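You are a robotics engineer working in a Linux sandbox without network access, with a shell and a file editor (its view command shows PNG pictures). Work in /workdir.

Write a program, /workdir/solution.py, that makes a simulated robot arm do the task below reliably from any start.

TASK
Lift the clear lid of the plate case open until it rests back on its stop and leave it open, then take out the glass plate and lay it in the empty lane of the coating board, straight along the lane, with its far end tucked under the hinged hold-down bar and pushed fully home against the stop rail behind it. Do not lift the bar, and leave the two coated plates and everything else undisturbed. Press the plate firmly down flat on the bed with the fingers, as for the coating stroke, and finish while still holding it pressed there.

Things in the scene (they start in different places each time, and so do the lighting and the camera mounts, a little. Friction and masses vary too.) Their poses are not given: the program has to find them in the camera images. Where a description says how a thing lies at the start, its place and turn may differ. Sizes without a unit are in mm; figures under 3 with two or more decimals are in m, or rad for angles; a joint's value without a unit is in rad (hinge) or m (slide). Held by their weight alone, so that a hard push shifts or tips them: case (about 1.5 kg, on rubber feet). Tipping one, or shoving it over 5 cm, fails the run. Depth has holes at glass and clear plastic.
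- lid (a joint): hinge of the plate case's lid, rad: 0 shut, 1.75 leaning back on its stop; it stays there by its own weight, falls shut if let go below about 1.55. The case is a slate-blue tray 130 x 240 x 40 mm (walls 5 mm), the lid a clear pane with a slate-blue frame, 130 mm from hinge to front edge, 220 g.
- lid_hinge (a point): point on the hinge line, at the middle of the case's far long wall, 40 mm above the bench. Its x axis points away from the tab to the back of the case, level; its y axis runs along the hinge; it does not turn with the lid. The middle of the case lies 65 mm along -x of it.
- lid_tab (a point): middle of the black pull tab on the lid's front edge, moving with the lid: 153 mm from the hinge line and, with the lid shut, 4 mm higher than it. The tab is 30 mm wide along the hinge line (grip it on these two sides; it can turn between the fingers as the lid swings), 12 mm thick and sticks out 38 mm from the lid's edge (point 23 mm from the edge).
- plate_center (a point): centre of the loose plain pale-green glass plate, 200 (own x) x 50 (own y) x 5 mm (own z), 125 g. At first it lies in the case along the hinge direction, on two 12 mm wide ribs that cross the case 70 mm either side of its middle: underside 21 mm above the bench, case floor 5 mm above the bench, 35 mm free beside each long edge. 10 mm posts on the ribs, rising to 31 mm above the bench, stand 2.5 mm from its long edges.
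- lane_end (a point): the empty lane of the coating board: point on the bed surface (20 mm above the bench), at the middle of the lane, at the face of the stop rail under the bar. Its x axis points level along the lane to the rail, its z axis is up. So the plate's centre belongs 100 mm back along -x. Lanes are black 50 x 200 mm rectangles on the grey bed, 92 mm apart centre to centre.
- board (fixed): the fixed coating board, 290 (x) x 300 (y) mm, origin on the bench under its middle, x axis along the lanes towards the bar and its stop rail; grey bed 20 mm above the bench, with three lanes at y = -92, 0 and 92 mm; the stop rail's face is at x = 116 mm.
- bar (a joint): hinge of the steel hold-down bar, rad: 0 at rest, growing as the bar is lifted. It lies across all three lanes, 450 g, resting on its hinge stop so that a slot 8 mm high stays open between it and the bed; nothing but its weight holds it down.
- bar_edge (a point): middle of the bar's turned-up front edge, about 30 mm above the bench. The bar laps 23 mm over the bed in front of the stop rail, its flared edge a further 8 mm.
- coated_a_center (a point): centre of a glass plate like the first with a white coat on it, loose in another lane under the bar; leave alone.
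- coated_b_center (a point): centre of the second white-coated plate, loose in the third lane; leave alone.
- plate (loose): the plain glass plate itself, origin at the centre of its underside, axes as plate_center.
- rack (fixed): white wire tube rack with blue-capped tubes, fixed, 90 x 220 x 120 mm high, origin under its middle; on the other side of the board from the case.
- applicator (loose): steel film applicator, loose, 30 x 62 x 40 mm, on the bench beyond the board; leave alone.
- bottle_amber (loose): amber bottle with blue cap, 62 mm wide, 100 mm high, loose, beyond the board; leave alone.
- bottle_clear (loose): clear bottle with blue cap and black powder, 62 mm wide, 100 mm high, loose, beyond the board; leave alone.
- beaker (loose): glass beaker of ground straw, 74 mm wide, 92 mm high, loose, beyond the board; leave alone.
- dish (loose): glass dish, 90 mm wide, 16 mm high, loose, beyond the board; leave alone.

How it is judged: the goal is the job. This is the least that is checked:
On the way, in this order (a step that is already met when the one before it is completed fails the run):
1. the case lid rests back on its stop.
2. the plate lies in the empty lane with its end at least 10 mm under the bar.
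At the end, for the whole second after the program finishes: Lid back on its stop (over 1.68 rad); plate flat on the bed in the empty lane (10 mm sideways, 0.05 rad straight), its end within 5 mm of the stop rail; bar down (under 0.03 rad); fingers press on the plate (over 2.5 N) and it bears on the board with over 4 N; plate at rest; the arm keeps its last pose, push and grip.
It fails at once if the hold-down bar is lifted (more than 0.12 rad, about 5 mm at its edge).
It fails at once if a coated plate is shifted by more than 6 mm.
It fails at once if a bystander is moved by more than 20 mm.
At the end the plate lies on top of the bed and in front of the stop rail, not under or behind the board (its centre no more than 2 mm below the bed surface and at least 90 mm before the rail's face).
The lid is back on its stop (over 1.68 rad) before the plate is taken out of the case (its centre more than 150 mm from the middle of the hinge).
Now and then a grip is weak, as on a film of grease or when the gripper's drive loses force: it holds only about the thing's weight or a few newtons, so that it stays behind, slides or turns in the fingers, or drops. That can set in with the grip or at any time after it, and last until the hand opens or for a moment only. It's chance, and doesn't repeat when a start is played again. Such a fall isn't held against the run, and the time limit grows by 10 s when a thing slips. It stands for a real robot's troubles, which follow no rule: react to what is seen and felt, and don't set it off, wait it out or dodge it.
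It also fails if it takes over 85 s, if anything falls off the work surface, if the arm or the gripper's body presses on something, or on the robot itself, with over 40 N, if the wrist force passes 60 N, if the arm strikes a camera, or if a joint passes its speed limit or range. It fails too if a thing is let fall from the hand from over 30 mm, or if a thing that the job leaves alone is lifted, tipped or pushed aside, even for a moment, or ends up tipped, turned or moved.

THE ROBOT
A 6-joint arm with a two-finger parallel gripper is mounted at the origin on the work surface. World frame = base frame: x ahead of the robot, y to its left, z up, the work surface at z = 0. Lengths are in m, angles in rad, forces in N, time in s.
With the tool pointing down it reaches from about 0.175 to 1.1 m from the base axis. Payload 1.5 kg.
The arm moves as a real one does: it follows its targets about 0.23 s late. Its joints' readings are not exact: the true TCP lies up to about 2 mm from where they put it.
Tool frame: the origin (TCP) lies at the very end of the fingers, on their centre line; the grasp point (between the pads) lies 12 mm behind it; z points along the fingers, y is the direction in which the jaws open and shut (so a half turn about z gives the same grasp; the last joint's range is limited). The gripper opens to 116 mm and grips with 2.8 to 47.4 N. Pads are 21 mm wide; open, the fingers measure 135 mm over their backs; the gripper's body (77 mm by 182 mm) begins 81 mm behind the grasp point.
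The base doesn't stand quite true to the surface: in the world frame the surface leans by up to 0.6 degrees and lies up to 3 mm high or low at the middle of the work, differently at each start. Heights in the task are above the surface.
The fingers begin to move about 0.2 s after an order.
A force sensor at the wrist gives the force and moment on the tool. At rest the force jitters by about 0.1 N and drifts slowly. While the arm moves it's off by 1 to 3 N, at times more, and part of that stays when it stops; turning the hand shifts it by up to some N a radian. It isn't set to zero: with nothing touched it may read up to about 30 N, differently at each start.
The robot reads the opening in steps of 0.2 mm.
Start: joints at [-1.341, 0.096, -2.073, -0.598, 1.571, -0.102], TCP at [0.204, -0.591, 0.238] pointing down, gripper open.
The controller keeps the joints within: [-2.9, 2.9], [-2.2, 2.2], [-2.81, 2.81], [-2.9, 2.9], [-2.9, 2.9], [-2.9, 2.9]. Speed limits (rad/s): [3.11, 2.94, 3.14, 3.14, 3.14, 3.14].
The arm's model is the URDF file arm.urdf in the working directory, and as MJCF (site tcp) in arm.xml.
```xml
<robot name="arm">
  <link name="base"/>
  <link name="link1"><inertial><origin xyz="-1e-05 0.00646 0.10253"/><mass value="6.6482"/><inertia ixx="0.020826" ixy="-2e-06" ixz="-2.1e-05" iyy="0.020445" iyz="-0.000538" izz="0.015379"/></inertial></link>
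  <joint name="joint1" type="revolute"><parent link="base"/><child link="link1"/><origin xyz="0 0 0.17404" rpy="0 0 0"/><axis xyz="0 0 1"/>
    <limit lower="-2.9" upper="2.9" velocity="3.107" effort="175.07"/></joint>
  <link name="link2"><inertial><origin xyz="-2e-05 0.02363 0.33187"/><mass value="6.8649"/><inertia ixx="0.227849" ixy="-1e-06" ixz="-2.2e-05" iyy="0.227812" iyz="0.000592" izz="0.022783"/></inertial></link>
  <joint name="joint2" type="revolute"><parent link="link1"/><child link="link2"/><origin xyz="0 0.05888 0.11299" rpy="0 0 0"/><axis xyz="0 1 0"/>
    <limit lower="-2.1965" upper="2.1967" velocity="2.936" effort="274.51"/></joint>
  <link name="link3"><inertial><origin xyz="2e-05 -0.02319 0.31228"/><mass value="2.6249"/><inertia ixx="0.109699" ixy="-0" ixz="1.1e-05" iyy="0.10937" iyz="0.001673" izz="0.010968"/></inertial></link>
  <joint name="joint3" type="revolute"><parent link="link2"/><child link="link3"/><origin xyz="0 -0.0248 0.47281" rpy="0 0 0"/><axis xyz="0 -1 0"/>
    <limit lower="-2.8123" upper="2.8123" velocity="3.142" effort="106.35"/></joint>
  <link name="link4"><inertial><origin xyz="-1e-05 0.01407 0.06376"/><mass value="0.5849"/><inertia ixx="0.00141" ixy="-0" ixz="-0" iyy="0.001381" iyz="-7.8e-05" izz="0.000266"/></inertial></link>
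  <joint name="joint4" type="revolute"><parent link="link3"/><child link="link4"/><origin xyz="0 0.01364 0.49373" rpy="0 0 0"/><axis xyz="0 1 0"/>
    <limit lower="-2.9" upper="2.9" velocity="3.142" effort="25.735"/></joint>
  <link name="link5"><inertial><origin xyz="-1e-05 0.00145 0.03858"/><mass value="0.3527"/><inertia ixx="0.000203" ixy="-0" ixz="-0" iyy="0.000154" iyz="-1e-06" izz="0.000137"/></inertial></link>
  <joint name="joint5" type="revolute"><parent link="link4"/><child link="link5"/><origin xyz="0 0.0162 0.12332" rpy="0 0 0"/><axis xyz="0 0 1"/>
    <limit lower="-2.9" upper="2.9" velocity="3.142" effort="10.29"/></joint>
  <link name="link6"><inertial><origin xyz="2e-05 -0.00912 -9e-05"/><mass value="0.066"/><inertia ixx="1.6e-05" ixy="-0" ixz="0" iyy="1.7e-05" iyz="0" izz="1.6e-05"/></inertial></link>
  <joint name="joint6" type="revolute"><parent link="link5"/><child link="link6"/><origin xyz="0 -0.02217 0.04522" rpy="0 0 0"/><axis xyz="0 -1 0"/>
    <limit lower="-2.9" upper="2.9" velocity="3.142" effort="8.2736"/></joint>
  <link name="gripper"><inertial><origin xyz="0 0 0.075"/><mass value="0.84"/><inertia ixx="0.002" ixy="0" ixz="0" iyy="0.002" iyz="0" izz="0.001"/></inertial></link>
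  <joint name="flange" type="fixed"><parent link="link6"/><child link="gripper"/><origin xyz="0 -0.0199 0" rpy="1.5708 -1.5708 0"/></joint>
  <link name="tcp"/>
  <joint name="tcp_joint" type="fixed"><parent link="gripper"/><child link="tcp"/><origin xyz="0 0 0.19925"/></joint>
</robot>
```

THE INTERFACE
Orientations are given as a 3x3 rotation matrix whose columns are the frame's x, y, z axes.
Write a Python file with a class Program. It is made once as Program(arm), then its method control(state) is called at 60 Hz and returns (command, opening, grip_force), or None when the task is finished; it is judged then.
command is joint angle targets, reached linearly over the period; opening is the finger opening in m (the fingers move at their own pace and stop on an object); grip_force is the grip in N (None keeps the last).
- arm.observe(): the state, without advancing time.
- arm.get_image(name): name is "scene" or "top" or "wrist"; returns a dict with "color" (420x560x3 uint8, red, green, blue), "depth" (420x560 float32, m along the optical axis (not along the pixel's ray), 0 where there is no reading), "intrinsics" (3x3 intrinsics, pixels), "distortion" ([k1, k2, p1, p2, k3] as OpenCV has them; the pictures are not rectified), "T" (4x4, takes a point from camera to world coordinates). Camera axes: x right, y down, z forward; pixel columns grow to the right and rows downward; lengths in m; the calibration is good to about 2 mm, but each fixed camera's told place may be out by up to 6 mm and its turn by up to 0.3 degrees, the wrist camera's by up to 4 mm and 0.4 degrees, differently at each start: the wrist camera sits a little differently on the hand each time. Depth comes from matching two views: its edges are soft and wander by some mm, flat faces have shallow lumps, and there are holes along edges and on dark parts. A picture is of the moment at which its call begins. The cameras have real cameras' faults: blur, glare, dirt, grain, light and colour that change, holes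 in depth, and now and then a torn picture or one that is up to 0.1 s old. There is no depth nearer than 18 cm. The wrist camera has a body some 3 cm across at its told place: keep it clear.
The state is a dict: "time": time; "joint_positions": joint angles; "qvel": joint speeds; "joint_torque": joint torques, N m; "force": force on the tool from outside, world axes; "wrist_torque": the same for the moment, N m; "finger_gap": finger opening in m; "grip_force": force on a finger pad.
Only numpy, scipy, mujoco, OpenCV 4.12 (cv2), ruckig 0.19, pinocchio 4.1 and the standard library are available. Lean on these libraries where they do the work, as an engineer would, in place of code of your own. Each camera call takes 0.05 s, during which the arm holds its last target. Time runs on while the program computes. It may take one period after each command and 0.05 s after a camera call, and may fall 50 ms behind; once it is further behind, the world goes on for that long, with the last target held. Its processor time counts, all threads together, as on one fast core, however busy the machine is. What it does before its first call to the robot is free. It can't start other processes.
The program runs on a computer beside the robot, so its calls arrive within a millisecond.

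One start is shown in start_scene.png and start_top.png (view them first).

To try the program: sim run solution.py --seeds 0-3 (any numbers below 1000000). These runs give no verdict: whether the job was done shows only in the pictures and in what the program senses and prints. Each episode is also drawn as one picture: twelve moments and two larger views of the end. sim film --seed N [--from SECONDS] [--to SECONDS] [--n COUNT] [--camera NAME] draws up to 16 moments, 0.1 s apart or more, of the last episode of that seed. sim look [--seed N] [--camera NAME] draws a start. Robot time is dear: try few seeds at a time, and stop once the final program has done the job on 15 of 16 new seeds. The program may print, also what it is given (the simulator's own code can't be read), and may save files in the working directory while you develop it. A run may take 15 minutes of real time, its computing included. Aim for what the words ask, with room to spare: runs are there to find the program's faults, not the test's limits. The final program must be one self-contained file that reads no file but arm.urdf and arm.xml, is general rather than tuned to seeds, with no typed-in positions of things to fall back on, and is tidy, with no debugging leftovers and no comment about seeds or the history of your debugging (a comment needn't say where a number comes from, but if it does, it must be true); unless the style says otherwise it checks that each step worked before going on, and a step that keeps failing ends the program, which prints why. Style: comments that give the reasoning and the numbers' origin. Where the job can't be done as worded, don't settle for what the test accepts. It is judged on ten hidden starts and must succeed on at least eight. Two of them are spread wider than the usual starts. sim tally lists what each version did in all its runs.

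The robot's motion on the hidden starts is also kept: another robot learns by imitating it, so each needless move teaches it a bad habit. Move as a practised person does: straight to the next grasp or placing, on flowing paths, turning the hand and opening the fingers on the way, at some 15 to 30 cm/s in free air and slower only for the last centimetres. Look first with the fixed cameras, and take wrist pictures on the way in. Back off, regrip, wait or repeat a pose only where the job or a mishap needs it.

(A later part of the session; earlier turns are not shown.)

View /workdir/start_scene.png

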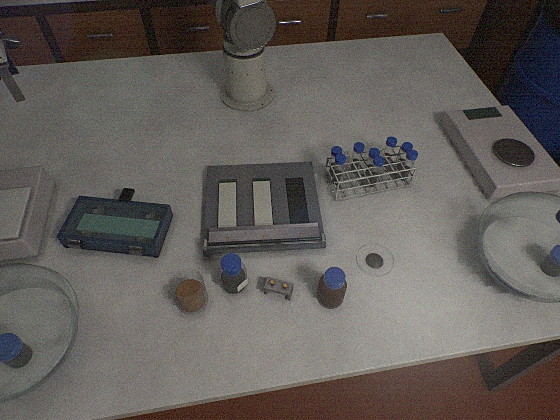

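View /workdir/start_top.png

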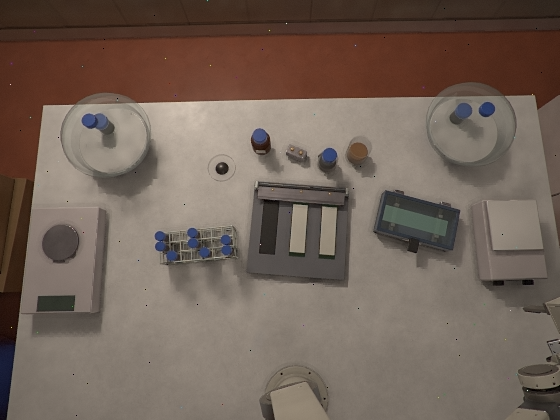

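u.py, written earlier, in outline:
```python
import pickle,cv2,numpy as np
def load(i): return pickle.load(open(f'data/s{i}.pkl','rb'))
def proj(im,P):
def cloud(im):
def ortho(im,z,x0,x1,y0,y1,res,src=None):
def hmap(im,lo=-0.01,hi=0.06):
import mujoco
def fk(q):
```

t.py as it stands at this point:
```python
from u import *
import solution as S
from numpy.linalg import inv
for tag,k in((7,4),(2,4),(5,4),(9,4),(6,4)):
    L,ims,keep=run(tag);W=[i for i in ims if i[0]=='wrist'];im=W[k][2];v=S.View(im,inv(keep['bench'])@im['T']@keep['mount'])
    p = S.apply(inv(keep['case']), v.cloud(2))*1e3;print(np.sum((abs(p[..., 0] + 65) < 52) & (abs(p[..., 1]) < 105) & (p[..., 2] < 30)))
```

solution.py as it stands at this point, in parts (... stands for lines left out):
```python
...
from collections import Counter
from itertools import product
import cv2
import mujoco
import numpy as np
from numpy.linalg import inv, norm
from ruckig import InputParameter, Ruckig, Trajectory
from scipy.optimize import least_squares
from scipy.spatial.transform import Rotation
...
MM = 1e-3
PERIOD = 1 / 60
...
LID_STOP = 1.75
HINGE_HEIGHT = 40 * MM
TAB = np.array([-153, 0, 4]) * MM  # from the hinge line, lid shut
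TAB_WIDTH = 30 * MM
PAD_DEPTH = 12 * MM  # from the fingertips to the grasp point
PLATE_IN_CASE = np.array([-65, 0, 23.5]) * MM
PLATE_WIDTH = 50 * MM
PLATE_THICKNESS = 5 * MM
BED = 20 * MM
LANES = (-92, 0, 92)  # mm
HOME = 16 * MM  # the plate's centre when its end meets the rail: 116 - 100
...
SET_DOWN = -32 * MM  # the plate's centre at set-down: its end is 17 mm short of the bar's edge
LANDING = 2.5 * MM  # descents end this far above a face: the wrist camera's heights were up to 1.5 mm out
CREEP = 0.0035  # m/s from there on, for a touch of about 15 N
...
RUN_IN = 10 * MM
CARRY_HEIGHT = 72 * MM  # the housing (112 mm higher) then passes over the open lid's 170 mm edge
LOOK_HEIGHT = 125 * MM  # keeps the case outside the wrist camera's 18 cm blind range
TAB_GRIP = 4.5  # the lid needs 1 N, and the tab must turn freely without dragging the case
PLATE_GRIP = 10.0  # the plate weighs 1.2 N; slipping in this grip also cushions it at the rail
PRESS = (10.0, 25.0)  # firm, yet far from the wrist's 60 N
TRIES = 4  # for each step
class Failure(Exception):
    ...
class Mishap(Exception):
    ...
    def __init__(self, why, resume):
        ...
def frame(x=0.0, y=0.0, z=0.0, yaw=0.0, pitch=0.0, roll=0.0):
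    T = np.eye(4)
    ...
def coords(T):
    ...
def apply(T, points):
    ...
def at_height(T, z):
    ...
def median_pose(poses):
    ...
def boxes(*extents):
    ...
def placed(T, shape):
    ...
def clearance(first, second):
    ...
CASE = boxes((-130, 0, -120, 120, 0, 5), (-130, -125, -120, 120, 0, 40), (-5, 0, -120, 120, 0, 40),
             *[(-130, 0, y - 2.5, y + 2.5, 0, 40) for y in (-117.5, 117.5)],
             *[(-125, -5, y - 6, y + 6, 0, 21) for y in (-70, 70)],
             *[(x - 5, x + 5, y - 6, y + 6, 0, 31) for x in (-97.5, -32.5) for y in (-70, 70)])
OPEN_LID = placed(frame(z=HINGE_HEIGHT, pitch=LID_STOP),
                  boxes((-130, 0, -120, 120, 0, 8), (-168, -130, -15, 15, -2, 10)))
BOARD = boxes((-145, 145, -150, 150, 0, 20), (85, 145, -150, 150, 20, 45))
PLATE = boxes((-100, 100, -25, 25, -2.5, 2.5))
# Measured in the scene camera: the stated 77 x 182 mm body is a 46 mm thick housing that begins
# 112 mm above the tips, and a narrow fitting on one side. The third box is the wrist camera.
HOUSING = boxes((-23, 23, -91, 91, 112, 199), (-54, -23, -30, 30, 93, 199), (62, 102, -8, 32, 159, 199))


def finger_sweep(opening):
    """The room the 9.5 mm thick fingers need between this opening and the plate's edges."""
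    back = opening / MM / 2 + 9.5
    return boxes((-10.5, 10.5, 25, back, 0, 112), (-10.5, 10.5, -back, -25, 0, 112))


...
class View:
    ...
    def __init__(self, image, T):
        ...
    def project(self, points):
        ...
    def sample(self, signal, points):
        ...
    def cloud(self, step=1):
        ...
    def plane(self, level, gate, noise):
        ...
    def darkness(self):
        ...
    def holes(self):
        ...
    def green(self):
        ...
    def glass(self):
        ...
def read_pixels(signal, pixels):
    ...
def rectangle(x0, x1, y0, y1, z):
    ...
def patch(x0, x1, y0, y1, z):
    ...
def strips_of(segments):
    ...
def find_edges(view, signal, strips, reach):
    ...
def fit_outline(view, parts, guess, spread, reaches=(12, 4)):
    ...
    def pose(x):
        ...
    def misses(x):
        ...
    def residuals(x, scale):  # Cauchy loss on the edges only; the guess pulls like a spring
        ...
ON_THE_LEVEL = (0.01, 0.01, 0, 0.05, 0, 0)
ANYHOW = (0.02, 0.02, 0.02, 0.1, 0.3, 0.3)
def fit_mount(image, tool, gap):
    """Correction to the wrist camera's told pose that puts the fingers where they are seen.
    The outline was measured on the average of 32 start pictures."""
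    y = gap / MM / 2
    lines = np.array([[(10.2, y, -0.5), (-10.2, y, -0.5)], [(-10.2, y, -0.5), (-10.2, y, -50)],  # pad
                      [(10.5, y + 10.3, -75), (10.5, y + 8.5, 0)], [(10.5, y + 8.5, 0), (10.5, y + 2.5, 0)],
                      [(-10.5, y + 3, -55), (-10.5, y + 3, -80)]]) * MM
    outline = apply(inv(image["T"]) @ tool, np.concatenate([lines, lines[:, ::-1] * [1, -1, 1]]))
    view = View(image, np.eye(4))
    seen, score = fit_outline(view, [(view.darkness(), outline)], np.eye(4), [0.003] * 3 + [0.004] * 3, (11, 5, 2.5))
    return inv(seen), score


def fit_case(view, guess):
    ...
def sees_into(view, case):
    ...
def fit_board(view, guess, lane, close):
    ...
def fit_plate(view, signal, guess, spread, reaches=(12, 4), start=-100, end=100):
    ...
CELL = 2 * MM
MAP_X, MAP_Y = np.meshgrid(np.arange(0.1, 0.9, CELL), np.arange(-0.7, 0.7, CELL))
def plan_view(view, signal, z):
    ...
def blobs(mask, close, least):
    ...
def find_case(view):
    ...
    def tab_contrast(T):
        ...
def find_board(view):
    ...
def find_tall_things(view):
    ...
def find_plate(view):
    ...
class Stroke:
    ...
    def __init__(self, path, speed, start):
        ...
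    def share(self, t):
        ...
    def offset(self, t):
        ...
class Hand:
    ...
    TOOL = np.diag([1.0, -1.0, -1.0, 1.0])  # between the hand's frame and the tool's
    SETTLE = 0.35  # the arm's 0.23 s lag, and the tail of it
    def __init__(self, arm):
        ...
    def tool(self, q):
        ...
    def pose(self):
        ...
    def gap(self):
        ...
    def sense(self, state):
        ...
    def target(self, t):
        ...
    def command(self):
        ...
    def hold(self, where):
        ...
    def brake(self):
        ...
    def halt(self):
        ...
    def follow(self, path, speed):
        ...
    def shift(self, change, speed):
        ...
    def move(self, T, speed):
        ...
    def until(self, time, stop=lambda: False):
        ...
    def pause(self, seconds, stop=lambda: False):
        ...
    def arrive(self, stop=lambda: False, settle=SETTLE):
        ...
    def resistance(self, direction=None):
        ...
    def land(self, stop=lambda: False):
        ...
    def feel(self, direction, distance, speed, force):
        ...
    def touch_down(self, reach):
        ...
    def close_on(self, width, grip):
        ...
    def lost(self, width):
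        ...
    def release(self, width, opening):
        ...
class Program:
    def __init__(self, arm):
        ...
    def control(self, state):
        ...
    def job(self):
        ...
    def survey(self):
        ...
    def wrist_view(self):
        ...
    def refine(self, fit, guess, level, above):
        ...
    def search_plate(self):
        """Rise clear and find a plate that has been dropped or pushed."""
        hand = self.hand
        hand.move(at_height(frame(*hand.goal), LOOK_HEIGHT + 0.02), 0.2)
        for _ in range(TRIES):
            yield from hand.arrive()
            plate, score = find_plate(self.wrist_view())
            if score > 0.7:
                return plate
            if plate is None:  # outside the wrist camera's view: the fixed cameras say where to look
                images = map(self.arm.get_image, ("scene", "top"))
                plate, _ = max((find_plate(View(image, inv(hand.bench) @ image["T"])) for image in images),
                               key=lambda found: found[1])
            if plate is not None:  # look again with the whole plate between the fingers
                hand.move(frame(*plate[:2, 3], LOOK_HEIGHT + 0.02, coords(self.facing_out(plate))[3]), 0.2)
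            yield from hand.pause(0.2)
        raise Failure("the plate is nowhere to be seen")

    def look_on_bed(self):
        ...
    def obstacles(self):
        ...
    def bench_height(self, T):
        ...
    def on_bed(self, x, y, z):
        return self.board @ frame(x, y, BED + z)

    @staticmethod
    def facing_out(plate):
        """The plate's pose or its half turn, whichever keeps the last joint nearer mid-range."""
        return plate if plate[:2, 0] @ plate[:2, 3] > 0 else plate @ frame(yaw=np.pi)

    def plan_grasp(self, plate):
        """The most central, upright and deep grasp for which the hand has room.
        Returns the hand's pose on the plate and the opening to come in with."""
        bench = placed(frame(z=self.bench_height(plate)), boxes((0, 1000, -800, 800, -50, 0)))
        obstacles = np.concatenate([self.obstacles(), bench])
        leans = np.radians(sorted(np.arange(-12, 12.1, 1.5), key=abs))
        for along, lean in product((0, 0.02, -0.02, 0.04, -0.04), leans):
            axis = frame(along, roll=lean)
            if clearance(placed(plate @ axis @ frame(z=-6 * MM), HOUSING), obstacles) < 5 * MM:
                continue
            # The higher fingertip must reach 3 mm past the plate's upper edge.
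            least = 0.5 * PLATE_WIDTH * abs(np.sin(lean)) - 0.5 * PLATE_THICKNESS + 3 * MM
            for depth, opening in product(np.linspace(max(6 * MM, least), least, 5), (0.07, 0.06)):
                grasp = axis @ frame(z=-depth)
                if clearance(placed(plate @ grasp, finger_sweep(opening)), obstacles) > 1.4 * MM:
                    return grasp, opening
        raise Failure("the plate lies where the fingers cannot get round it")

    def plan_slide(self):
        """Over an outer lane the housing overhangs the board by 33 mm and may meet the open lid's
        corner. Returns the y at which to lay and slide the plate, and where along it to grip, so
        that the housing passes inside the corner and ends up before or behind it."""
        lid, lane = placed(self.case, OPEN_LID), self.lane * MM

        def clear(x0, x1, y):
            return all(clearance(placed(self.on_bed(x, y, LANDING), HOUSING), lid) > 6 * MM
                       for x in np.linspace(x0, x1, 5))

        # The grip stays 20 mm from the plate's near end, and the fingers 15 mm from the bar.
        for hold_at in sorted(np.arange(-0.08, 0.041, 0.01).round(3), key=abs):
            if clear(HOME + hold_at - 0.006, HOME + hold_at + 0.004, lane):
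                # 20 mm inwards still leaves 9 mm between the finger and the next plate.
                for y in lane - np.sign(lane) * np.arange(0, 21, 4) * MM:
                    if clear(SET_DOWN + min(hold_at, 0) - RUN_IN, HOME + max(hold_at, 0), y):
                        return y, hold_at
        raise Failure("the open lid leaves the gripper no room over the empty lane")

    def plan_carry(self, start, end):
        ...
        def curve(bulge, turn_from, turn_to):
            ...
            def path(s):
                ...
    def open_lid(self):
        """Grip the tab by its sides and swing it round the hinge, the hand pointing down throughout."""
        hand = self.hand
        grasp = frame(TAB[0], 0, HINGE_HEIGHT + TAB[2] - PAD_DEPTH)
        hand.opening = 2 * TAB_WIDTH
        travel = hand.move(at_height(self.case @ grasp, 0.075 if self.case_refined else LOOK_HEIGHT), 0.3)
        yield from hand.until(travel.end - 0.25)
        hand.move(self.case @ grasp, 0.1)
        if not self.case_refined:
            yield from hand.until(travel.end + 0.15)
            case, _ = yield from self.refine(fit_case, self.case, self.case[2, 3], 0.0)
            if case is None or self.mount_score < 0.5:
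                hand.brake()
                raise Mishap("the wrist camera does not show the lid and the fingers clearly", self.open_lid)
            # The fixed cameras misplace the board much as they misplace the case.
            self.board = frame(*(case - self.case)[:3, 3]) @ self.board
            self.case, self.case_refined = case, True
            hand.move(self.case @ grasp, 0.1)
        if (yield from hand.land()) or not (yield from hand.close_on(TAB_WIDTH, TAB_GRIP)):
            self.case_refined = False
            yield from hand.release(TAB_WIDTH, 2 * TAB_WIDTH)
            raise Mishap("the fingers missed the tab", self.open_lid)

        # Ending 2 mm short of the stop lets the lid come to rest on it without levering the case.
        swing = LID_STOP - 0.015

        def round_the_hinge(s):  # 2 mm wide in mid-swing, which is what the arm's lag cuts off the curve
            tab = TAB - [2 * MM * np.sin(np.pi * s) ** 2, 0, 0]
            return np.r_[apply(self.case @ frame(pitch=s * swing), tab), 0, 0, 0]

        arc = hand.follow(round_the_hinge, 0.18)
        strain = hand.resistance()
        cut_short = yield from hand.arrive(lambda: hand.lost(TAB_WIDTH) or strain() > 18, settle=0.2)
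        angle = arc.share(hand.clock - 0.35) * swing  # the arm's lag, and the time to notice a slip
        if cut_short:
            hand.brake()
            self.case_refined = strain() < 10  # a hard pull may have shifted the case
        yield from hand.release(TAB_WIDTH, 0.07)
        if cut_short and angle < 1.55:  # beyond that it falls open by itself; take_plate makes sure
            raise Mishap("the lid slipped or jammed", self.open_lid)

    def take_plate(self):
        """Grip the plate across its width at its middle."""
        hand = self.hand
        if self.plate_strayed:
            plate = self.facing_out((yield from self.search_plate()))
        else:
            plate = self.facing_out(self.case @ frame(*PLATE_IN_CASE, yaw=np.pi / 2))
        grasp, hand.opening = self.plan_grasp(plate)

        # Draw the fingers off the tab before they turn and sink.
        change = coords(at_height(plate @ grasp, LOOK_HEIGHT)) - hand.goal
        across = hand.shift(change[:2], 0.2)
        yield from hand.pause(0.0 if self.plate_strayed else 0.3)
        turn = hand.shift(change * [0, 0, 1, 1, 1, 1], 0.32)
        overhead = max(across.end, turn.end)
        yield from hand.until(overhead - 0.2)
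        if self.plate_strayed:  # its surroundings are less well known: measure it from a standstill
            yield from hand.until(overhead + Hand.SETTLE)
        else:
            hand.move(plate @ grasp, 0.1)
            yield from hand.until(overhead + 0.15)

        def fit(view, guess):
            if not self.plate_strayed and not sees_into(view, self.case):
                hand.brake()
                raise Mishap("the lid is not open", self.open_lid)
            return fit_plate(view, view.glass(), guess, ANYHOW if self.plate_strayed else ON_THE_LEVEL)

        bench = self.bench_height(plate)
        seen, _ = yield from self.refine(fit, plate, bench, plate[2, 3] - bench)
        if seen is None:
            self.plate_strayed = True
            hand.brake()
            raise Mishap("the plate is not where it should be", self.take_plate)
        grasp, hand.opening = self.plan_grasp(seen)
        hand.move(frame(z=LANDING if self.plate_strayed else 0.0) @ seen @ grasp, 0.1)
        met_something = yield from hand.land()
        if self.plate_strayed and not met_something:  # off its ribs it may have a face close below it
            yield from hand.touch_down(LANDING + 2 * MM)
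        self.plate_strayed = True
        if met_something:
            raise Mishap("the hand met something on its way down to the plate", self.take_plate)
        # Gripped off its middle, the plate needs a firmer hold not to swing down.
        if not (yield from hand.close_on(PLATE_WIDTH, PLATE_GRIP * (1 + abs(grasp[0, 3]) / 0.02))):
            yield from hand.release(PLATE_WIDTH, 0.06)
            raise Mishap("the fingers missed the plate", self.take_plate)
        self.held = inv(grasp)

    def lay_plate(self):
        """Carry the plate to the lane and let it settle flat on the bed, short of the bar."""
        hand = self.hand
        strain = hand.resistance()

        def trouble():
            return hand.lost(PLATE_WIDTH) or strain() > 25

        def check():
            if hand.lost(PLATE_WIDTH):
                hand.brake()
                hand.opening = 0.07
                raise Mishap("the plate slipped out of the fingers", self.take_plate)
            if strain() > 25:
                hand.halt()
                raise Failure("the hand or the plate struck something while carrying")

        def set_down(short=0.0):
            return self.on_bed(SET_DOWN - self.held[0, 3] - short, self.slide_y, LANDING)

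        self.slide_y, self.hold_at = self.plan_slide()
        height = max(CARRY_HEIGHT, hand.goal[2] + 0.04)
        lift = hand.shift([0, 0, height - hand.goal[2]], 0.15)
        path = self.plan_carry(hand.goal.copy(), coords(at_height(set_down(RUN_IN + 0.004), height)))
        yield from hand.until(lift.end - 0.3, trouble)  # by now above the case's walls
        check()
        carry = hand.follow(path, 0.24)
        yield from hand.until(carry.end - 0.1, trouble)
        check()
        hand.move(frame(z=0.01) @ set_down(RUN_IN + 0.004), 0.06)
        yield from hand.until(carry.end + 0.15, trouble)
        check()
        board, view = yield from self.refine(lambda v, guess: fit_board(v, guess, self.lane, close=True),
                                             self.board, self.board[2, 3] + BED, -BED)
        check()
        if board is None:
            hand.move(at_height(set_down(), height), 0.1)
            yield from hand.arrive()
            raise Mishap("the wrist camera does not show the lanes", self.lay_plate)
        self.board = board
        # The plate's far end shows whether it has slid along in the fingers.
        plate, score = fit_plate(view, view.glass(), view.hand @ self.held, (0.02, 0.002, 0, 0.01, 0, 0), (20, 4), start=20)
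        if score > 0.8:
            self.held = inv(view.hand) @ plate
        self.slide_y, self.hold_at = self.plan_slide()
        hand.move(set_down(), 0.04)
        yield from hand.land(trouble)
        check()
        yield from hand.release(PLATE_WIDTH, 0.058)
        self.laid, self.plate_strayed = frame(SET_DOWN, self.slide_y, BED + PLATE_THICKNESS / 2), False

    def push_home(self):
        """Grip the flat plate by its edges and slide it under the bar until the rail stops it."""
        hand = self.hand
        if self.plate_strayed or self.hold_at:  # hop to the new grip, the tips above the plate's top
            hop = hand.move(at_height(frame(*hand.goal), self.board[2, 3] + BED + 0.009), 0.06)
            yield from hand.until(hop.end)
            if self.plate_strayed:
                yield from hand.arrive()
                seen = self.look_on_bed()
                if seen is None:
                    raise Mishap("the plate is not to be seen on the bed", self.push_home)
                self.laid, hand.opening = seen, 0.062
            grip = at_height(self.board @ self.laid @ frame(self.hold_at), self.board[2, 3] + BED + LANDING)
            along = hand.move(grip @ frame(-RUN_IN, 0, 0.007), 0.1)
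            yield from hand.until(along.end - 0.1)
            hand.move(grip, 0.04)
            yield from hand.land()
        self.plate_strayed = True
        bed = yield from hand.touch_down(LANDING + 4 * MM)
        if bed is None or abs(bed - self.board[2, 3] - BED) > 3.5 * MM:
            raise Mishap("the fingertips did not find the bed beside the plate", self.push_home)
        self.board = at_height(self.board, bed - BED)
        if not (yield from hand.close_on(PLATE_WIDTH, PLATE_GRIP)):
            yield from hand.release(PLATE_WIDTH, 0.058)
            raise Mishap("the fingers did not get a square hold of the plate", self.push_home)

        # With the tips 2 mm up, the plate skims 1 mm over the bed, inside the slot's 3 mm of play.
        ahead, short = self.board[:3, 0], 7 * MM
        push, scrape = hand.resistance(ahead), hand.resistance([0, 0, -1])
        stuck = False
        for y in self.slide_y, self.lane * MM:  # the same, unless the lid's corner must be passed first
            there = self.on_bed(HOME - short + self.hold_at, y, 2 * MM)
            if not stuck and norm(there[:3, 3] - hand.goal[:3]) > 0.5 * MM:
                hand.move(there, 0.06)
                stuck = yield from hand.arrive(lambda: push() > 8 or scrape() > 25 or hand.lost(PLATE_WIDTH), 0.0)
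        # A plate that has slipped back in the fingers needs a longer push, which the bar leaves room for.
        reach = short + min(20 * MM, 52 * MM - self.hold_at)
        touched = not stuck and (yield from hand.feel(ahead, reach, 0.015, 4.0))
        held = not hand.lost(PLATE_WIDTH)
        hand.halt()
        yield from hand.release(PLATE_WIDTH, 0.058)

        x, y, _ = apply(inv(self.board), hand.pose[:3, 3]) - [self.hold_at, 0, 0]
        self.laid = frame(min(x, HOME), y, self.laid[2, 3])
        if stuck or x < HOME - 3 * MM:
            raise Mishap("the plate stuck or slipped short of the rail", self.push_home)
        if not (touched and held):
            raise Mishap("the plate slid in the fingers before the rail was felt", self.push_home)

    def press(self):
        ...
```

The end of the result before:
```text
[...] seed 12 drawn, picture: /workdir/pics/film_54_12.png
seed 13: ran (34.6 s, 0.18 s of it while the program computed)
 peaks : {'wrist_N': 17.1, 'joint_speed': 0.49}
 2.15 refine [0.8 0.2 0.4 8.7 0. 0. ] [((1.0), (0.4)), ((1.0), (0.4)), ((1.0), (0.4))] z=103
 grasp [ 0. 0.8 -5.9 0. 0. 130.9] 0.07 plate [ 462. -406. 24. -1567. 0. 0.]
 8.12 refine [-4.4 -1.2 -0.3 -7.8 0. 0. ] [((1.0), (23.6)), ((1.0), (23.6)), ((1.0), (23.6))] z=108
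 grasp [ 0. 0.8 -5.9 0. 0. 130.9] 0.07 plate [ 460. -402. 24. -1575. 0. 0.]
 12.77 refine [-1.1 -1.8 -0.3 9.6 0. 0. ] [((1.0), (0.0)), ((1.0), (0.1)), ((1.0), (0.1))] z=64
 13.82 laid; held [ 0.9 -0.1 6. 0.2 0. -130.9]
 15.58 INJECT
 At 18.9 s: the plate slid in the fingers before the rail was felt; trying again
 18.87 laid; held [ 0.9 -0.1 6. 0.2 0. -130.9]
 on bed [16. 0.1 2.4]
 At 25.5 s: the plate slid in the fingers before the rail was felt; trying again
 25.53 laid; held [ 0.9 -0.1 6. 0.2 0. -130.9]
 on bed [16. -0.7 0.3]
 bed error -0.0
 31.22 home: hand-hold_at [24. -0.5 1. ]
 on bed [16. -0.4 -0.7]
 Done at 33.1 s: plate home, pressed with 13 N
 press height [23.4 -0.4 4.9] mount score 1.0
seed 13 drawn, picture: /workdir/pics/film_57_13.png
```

```bash
cd /workdir; cat > t.py <<'E'
from u import *
import solution as S
from numpy.linalg import inv
o=[]
for tag in(11,12):
    L,ims,keep=run(tag);W=[i for i in ims if i[0]=='wrist'];im=W[-1][2];v=S.View(im,inv(keep['bench'])@im['T']@keep['mount'])
    T,s=S.find_plate(v);print(S.coords(inv(keep['case'])@T)*1e3,s)
    c=im['color'][...,::-1].copy()
    for a,b in v.project(S.apply(T,S.rectangle(-100,100,-25,25,2.5))): cv2.line(c,tuple(a.round().astype(int).tolist()),tuple(b.round().astype(int).tolist()),(0,0,255))
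    sc=[i for i in ims if i[0]=='top'][-1][2];p=proj(sc,T[:3,3]).astype(int);cr=cv2.resize(sc['color'][p[1]-60:p[1]+60,p[0]-80:p[0]+80,::-1],(560,420),interpolation=cv2.INTER_CUBIC)
    o.append(np.hstack([c,hmap(im),cr]))
cv2.imwrite('a.png',np.vstack(o))
E
python3 t.py
```

View /workdir/a.png

```text
[ -73.2079    8.2246   30.0551 1573.0842    5.8898  241.5022] 1.0
[-96.5997 -65.0949  35.1268 722.1764 246.0594 162.4433] 1.0
```

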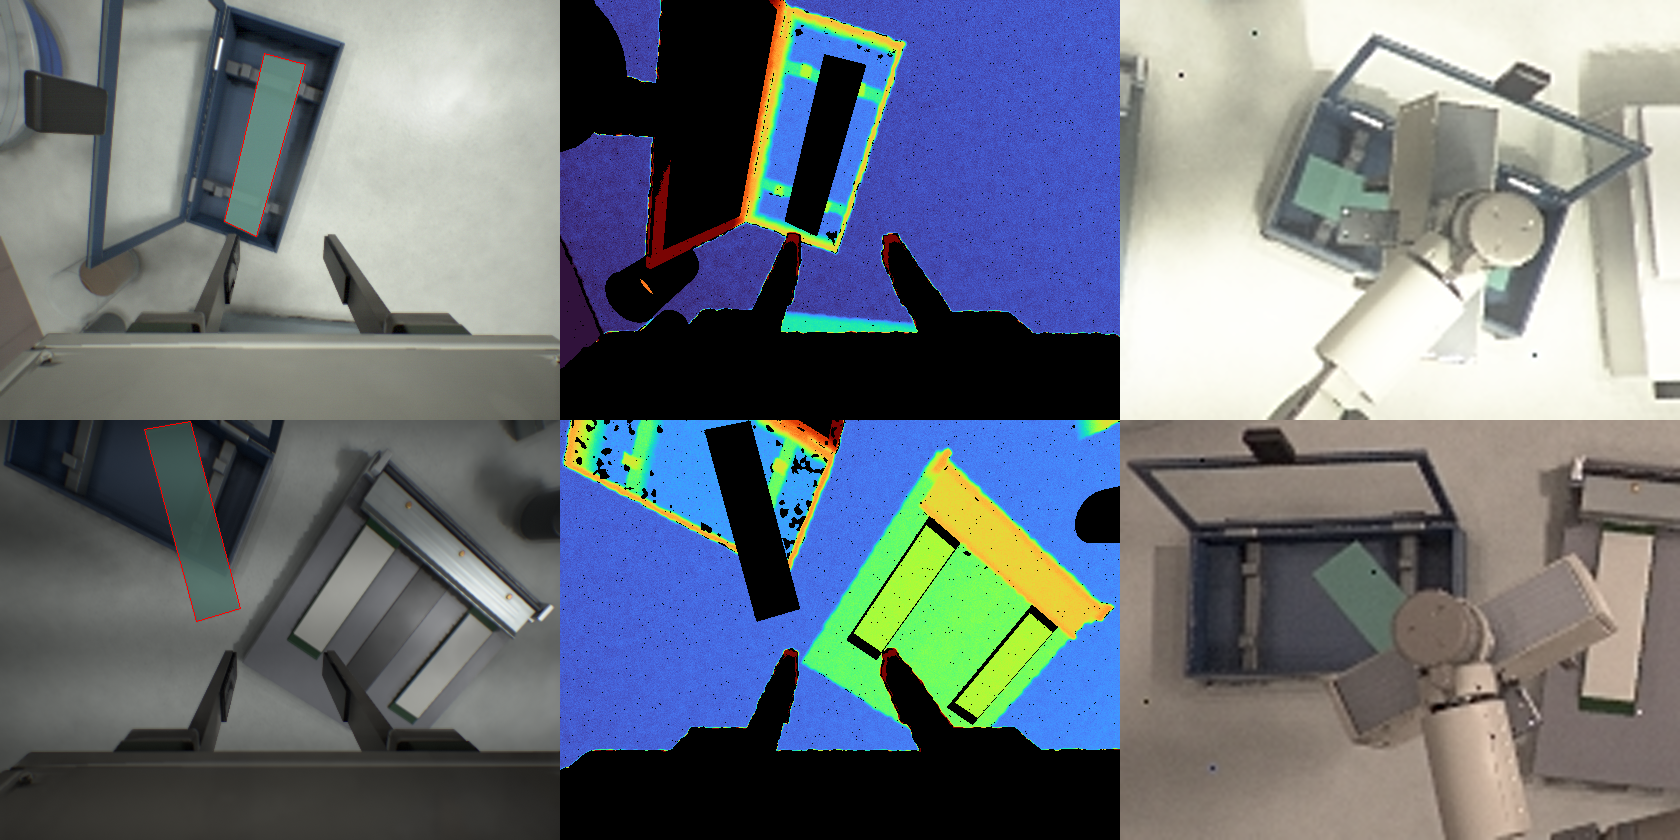

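```bash
cd /workdir; python3 - <<'E'
s=open('solution.py').read()
def rep(a,b,n=1):
    global s
    assert s.count(a)==n,(a,s.count(a)); s=s.replace(a,b)
def between(a,b,new):
    global s
    i=s.index(a);j=s.index(b,i) if b else len(s);s=s[:i]+new+s[j:]
rep("    y = gap / MM / 2\n    lines","    y = gap / MM / 2 + 0.25  # the 0.25 mm makes the camera's heights agree with touches, on average\n    lines")
between("    def plan_grasp(self, plate):","    def plan_slide(self):",'''    def plan_grasp(self, plate):
        """The most central, square and deep grasp for which the hand has room.
        Returns the hand's pose on the plate and the opening to come in with."""
        bench = placed(frame(z=self.bench_height(plate)), boxes((0, 1000, -800, 800, -50, 0)))
        obstacles = np.concatenate([self.obstacles(), bench])

        def fingers_fit(grasp, opening):
            return clearance(placed(plate @ grasp, finger_sweep(opening)), obstacles) > 1.4 * MM

        for along, pitch, lean in GRASPS:
            axis = frame(along, pitch=pitch, roll=lean)
            # The higher fingertip must reach 3 mm past the plate's upper edge. Where there is room
            # it goes 2 mm further, or to 6 mm past the plate's middle if that is deeper.
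            least = 0.5 * PLATE_WIDTH * abs(np.sin(lean)) - 0.5 * PLATE_THICKNESS + 3 * MM
            depths = np.linspace(max(6 * MM, least + 2 * MM), least, 5)
            grasps = [axis @ frame(z=-depth) for depth in depths]
            if (plate @ axis)[2, 2] > np.cos(0.6) and fingers_fit(grasps[-1], 0.058) and \\
                    clearance(placed(plate @ grasps[0], HOUSING), obstacles) > 5 * MM:
                return next(choice for choice in product(grasps, (0.07, 0.058)) if fingers_fit(*choice))
        raise Failure("the plate lies where the fingers cannot get round it")

    def clear_of_lid(self, x0, x1, y):
        """Whether the housing misses the open lid while the fingertips run along the bed."""
        lid = placed(self.case, OPEN_LID)
        return all(clearance(placed(self.on_bed(x, y, LANDING), HOUSING), lid) > 6 * MM for x in np.linspace(x0, x1, 5))

''')
between("        lid, lane = placed(self.case","        # The grip stays 20","        lane = self.lane * MM\n")
rep("if clear(HOME + hold_at - 0.006, HOME + hold_at + 0.004, lane)","if self.clear_of_lid(HOME + hold_at - 0.006, HOME + hold_at + 0.004, lane)")
rep("if clear(SET_DOWN","if self.clear_of_lid(SET_DOWN")
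rep('''def finger_sweep(opening):''','''# Ways to grip the plate, best first: (place along it, pitch, lean). On its ribs it needs a lean of
# about 7 degrees; the rest are for a plate that has fallen. The pads' friction holds 27 degrees.
GRASPS = sorted(product(np.arange(-60, 61, 20) * MM, np.radians(np.arange(-30, 31, 10)), np.radians(np.arange(-27, 28, 1.5))),
                key=lambda g: abs(g[0]) / 0.01 + abs(g[1]) / 0.08 + abs(g[2]) / 0.12)


def span(grasp):
    """The plate's width between the pads in this grasp."""
    return PLATE_WIDTH * abs(grasp[1, 1]) + PLATE_THICKNESS * abs(grasp[2, 1])


def finger_sweep(opening):''')
rep("The pads' friction holds 27 degrees.","A lean of 27 degrees takes a\n# friction coefficient of 0.4; the pads were seen to give about 0.8.")
rep("hand.close_on(PLATE_WIDTH, PLATE_GRIP * (1 + abs(grasp[0, 3]) / 0.02))","hand.close_on(span(grasp), PLATE_GRIP * (1 + abs(grasp[0, 3]) / 0.02))")
rep("""        strain = hand.resistance()

        def trouble():
            return hand.lost(PLATE_WIDTH) or strain() > 25

        def check():
            if hand.lost(PLATE_WIDTH):""","""        strain, width = hand.resistance(), span(inv(self.held))

        def trouble():
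            return hand.lost(width) or strain() > 25

        def check():
            if hand.lost(width):""")
rep("""        height = max(CARRY_HEIGHT, hand.goal[2] + 0.04)
""","""        droop = max(0.0, -apply(self.held, rectangle(-100, 100, -25, 25, -2.5))[..., 2].min())  # below the tips
        height = max(CARRY_HEIGHT + droop, hand.goal[2] + 0.05)
""")
rep("""        if self.plate_strayed or self.hold_at:  # hop""","""        retry = self.plate_strayed
        if retry or self.hold_at:  # hop""")
rep("""            if self.plate_strayed:
                yield from hand.arrive()""","""            if retry:
                yield from hand.arrive()""")
between("        # A plate that has slipped back","        held = not hand.lost","""        # On a retry the plate may lag far behind: push on until the fingers are 6 mm from the bar.
        x = HOME + self.hold_at
        beyond = 68 * MM - x if retry and self.clear_of_lid(x, 68 * MM, self.lane * MM) else 8 * MM
        touched = not stuck and (yield from hand.feel(ahead, short + beyond, 0.015, 4.0))
""")
open('solution.py','w').write(s)
E
cat > drops.py <<'E'
from u import *
import solution as S,time,mujoco,sys
from scipy.spatial.transform import Rotation as R
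from numpy.linalg import inv
class A:
    def __init__(s,d): s.d=d
    def observe(s): return s.d['state']
    def get_image(s,n): return s.d[n][0]
rng=np.random.default_rng(int(sys.argv[1]));res=[]
for i in range(int(sys.argv[1]),32,4):
    p=S.Program(A(load(i)));p.survey()
    pl=p.facing_out(p.case@S.frame(*S.PLATE_IN_CASE,yaw=np.pi/2));g,o=p.plan_grasp(pl);held=p.held=inv(g);y,h=p.plan_slide()
    a=S.coords(S.at_height(pl@g,.072));path=p.plan_carry(a,S.coords(p.on_bed(S.SET_DOWN-.014,y,.052)))
    x=''
    for b in p.obstacles():
        hs=np.linalg.norm(b[1:],axis=1);q=R.from_matrix((b[1:]/hs[:,None]).T).as_quat(scalar_first=True)
        x+='<geom type="box" pos="%f %f %f" size="%f %f %f" quat="%f %f %f %f"/>'%(*b[0],*hs,*q)
    m=mujoco.MjModel.from_xml_string('<mujoco><option timestep=".001" cone="elliptic"/><default><geom friction=".3" solref=".004 1"/></default><worldbody><geom type="plane" size="2 2 1"/>'+x+'<body><freejoint/><geom type="box" size=".1 .025 .0025" mass=".125"/></body></worldbody></mujoco>')
    for s in np.linspace(-.15,1,16):
        d=mujoco.MjData(m);H=S.frame(*path(max(s,0)));v=(path(min(max(s,0)+.01,1))-path(max(s,0)))
        if s<0: H=S.frame(z=s/.15*.04)@H
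        v=v/max(np.linalg.norm(v[:3]),1e-9)*.24*np.clip(min(s,1-s)/.12,0,1)**.5
        T=H@held@S.frame(0,0,-.004,0,rng.normal()*.03,np.sign(S.coords(held)[5])*abs(rng.normal())*.25)
        d.qpos[:3]=T[:3,3];d.qpos[3:]=R.from_matrix(T[:3,:3]).as_quat(scalar_first=True);d.qvel[:3]=v[:3]+rng.normal(size=3)*.02;d.qvel[3:]=[rng.normal()*2,0,v[3]]
        mujoco.mj_step(m,d,1000);T=np.eye(4);T[:3,:3]=R.from_quat(d.qpos[3:],scalar_first=True).as_matrix();T[:3,3]=d.qpos[:3]
        if T[2,2]<0: T=T@S.frame(roll=np.pi)
        T=p.facing_out(T);t=time.time()
        try:
            g2,o=p.plan_grasp(T);p.held=inv(g2);H=T@g2
            droop=max(0,-S.apply(p.held,S.rectangle(-100,100,-25,25,-2.5))[...,2].min());ht=max(.072+droop,H[2,3]+.05)
            p.plan_carry(S.coords(S.at_height(H,ht)),S.coords(S.at_height(p.on_bed(S.SET_DOWN-.014-p.held[0,3],y,0),ht)));r='ok'
        except S.Failure as e: r=str(e)[:22]
        c=S.coords(g2);res.append(r=='ok')
        if r!='ok' or abs(c[0])>.03 or abs(c[5])>.3 or abs(c[4])>.2: print(i,'%.2f'%s,r,np.round(S.coords(inv(p.case)@T)*1e3),np.round(c[[0,4,5]]*1e3),'%.1fs'%(time.time()-t))
print('ok',sum(res),len(res))
E
for k in 0 1 2 3; do python3 drops.py $k > d$k.txt & done; wait; cat d?.txt; rm d?.txt
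```

```text
0 0.08 the plate lies where t [ -95.  -16.   38. 1520.   47.   -2.] [   0.    0. -288.] 0.5s
0 0.16 ok [ -87.  -43.   29. 1439.  216.    0.] [ 40.   0. -52.] 0.1s
0 0.54 ok [ -77. -252.   13.  412.   -0. -456.] [-20.   0. 445.] 0.1s
4 0.00 ok [  -70.     0.    29. -1572.    -0.  -213.] [  0.   0. 314.] 0.0s
4 0.16 the plate lies where t [  -90.    44.    29. -1565.   219.    -0.] [0. 0. 0.] 0.4s
4 0.23 ok [  -88.    71.    35. -1548.   246.  -120.] [-60.   0.  26.] 0.1s
8 0.00 ok [  -66.    -2.    29. -1537.     6.  -186.] [  0.   0. 314.] 0.0s
8 0.08 ok [  -94.    15.    38. -1467.    56.   -49.] [-60.   0.   0.] 0.1s
12 0.00 ok [ -68.   -8.   29. 1569.    0.  206.] [   0.    0. -314.] 0.0s
12 0.08 the plate lies where t [ -92.  -16.   38. 1476.   50.   15.] [   0.    0. -314.] 0.4s
16 0.00 ok [  -69.     2.    29. -1571.     0.  -206.] [  0.   0. 314.] 0.0s
16 0.08 the plate lies where t [  -91.    21.    38. -1574.    47.    -0.] [  0.   0. 314.] 0.5s
16 0.16 ok [  -94.    47.    30. -1571.   225.    -0.] [ -60. -175.    0.] 0.2s
16 0.23 ok [  -95.    70.    35. -1540.   175.     5.] [-60.   0.   0.] 0.1s
16 0.31 ok [  -93.   101.    40. -1378.   171.    33.] [-40.   0.   0.] 0.0s
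20 0.08 ok [  -90.    13.    33. -1478.    27.  -286.] [ 57. 349. 288.] 0.5s
20 0.16 ok [ -103.    30.    36. -1105.   157.  -265.] [-40.   0.   0.] 0.1s
20 0.23 ok [ -118.    44.    39. -1090.   225.  -404.] [-40.   0.  52.] 0.0s
20 0.54 ok [-161.  132.    2.  467.    0.    0.] [-60.   0.   0.] 0.1s
24 0.08 ok [  -87.    20.    38. -1481.    47.     4.] [40.  0.  0.] 0.1s
24 0.16 ok [  -91.    57.    32. -1360.   246.     0.] [-60.   0.   0.] 0.1s
24 0.23 ok [  -93.    82.    37. -1172.   221.   -16.] [-40.   0.   0.] 0.1s
28 0.08 ok [  -96.    21.    39. -1482.    55.   -48.] [-60.   0.   0.] 0.1s
28 0.23 ok [ -97.   69.   35. -749.  248. -131.] [ 20.   0. 367.] 0.1s
28 0.77 ok [-192.  379.   22.  166.   -0.    0.] [-40.   0.   0.] 0.0s
ok 124 128
1 0.00 ok [  -70.     1.    29. -1571.    -0.  -214.] [  0.   0. 314.] 0.0s
1 0.08 the plate lies where t [  -95.    20.    38. -1581.    47.    -0.] [  0.   0. 314.] 0.4s
1 0.16 ok [  -99.    50.    30. -1572.   230.     0.] [ -60. -175.    0.] 0.2s
1 0.23 ok [  -95.    82.    37. -1521.   175.     9.] [-60.   0.   0.] 0.1s
5 0.00 ok [ -70.   -0.   29. 1567.    1.  212.] [   0.    0. -314.] 0.0s
5 0.08 the plate lies where t [ -92.  -19.   38. 1473.   50.   14.] [   0.    0. -314.] 0.8s
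9 0.16 the plate lies where t [ -164.    18.     2. -1643.     0.     0.] [ 0.  0. 52.] 0.4s
13 0.00 ok [  -71.    -1.    29. -1571.    -0.  -215.] [  0.   0. 314.] 0.0s
13 0.16 ok [  -87.    49.    30. -1407.   226.    -0.] [40.  0. 79.] 0.0s
13 0.23 ok [  -92.    76.    36. -1182.   224.   -24.] [ 40.   0. 157.] 0.1s
17 0.16 the plate lies where t [ -164.    20.     2. -1618.     0.     0.] [ 0.  0. 52.] 0.4s
17 0.54 ok [-116.  169.   27. -677. -193. -234.] [-40.   0.   0.] 0.0s
17 0.62 ok [-110.  176.   10. -332.   -0.  329.] [ -20.    0. -314.] 0.0s
21 0.08 the plate lies where t [ -87.  -18.   38. 1577.   47.    0.] [   0.    0. -131.] 0.4s
21 0.16 ok [ -90.  -48.   30. 1569.  225.    1.] [ -60. -175.    0.] 0.2s
25 0.08 the plate lies where t [ -96.  -13.   35. 1451.   33.  268.] [   0.    0. -288.] 0.4s
25 0.31 ok [-105.  -84.   40.  795.  260.   83.] [-40.   0.   0.] 0.0s
25 0.62 ok [ -74. -229.   13.  317.    0. -449.] [-60.   0. 445.] 0.2s
ok 122 128
2 0.00 ok [ -70.   -0.   29. 1571.   -0.  211.] [   0.    0. -314.] 0.0s
2 0.62 ok [ -80. -198.   13.  323.   -0. -450.] [-20.   0. 445.] 0.1s
6 0.08 ok [ -94.  -16.   38. 1471.   54.   35.] [-60.   0. 131.] 0.2s
10 0.16 the plate lies where t [-164.  -23.    2. 1620.    0.    0.] [  0.   0. -52.] 0.7s
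14 0.00 ok [ -70.   -3.   29. 1578.   -1.  209.] [   0.    0. -314.] 0.0s
14 0.08 the plate lies where t [ -92.  -14.   38. 1457.   53.   29.] [   0.    0. -314.] 0.5s
18 0.00 ok [ -67.    1.   29. 1540.    6.  191.] [   0.    0. -314.] 0.0s
18 0.08 the plate lies where t [ -91.  -17.   38. 1469.   49.    9.] [   0.    0. -314.] 0.5s
18 0.46 ok [-147. -163.    2. -222.    0.    0.] [-60.   0.   0.] 0.1s
22 0.00 ok [ -71.   -2.   29. 1571.   -0.  215.] [   0.    0. -314.] 0.0s
22 0.08 the plate lies where t [ -90.  -17.   38. 1484.   47.   -4.] [   0.    0. -314.] 0.4s
22 0.62 the plate lies where t [-112. -215.    2.  212.    0.    0.] [0. 0. 0.] 0.7s
26 0.00 ok [ -69.    1.   29. 1569.    0.  209.] [   0.    0. -314.] 0.0s
26 0.08 ok [ -95.  -14.   38. 1439.   61.   70.] [-40.   0.   0.] 0.1s
26 0.16 ok [ -95.  -36.   35. 1203.  155.  178.] [-40.   0.   0.] 0.1s
26 0.23 ok [ -93.  -48.   33. 1066.  217.  184.] [-40.   0.   0.] 0.1s
26 0.54 ok [-139. -150.    2. -164.    0.    0.] [-60.   0.   0.] 0.1s
30 0.08 the plate lies where t [ -93.  -12.   34. 1451.   33.  268.] [   0.    0. -288.] 0.5s
30 0.23 ok [-93. -50.  33. 892. 215. 192.] [-40.   0.   0.] 0.0s
30 0.54 ok [-119. -180.   13.  285.   -0. -422.] [-60.   0. 419.] 0.2s
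30 0.62 ok [-115. -172.    2.  270.    0.    0.] [-60.   0.   0.] 0.1s
ok 122 128
3 0.08 ok [  -93.    16.    38. -1442.    56.   -44.] [-60.   0.   0.] 0.1s
3 0.16 ok [  -93.    37.    35. -1276.   145.  -136.] [-40.   0.   0.] 0.0s
3 0.23 ok [  -97.    48.    34. -1067.   217.  -221.] [-40.   0.   0.] 0.0s
3 0.54 ok [-127.  145.   15.  107.   39.  367.] [-40.   0.   0.] 0.0s
7 0.00 ok [ -69.    3.   29. 1571.    0.  208.] [   0.    0. -314.] 0.0s
11 0.08 the plate lies where t [  -93.    18.    38. -1489.    49.   -10.] [  0.   0. 288.] 0.4s
11 0.77 ok [-282.  414.   22.  271.   -0.    0.] [-40.   0.   0.] 0.0s
15 0.08 ok [  -88.    23.    38. -1490.    47.     4.] [60.  0.  0.] 0.1s
15 0.16 ok [  -89.    49.    30. -1389.   228.    -0.] [40.  0. 79.] 0.0s
15 0.23 ok [  -91.    72.    35. -1247.   211.   -13.] [ 40.   0. 131.] 0.1s
15 0.54 the plate lies where t [ -95.  212.    2. -369.    0.    0.] [0. 0. 0.] 0.4s
15 0.77 ok [ -40.  354.   22. -332.   -0.    0.] [-40.   0.   0.] 0.0s
19 0.00 ok [  -69.    -1.    29. -1564.     1.  -207.] [  0.   0. 314.] 0.0s
19 0.08 the plate lies where t [  -93.    21.    38. -1486.    49.    -9.] [  0.   0. 314.] 0.6s
19 0.16 ok [  -88.    41.    29. -1473.   212.    -0.] [60.  0. 52.] 0.2s
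23 0.00 ok [ -67.    1.   29. 1599.   -1.  205.] [   0.    0. -340.] 0.1s
23 0.08 the plate lies where t [ -85.  -13.   31. 1571.   -0.  319.] [   0.    0. -340.] 0.8s
23 0.16 ok [ -94.  -47.   30. 1569.  224.    0.] [ -60. -175.    0.] 0.3s
23 0.23 ok [ -94.  -67.   34. 1536.  175.   -5.] [-60.   0.   0.] 0.2s
27 0.00 ok [ -70.    2.   29. 1561.    2.  208.] [   0.    0. -314.] 0.0s
27 0.08 ok [ -91.  -15.   38. 1428.   56.   40.] [-60.   0.  52.] 0.2s
27 0.16 ok [ -98.  -38.   34. 1236.  203.  257.] [-40.   0. -79.] 0.1s
27 0.54 ok [-111. -174.   13.  -34.    0. -441.] [ 40.   0. 419.] 0.2s
31 0.08 the plate lies where t [ -98.  -13.   35. 1498.   20.  269.] [   0.    0. -131.] 0.4s
31 0.62 ok [-102. -196.    2.  209.    0.    0.] [-40.   0.   0.] 0.0s
ok 123 128
```

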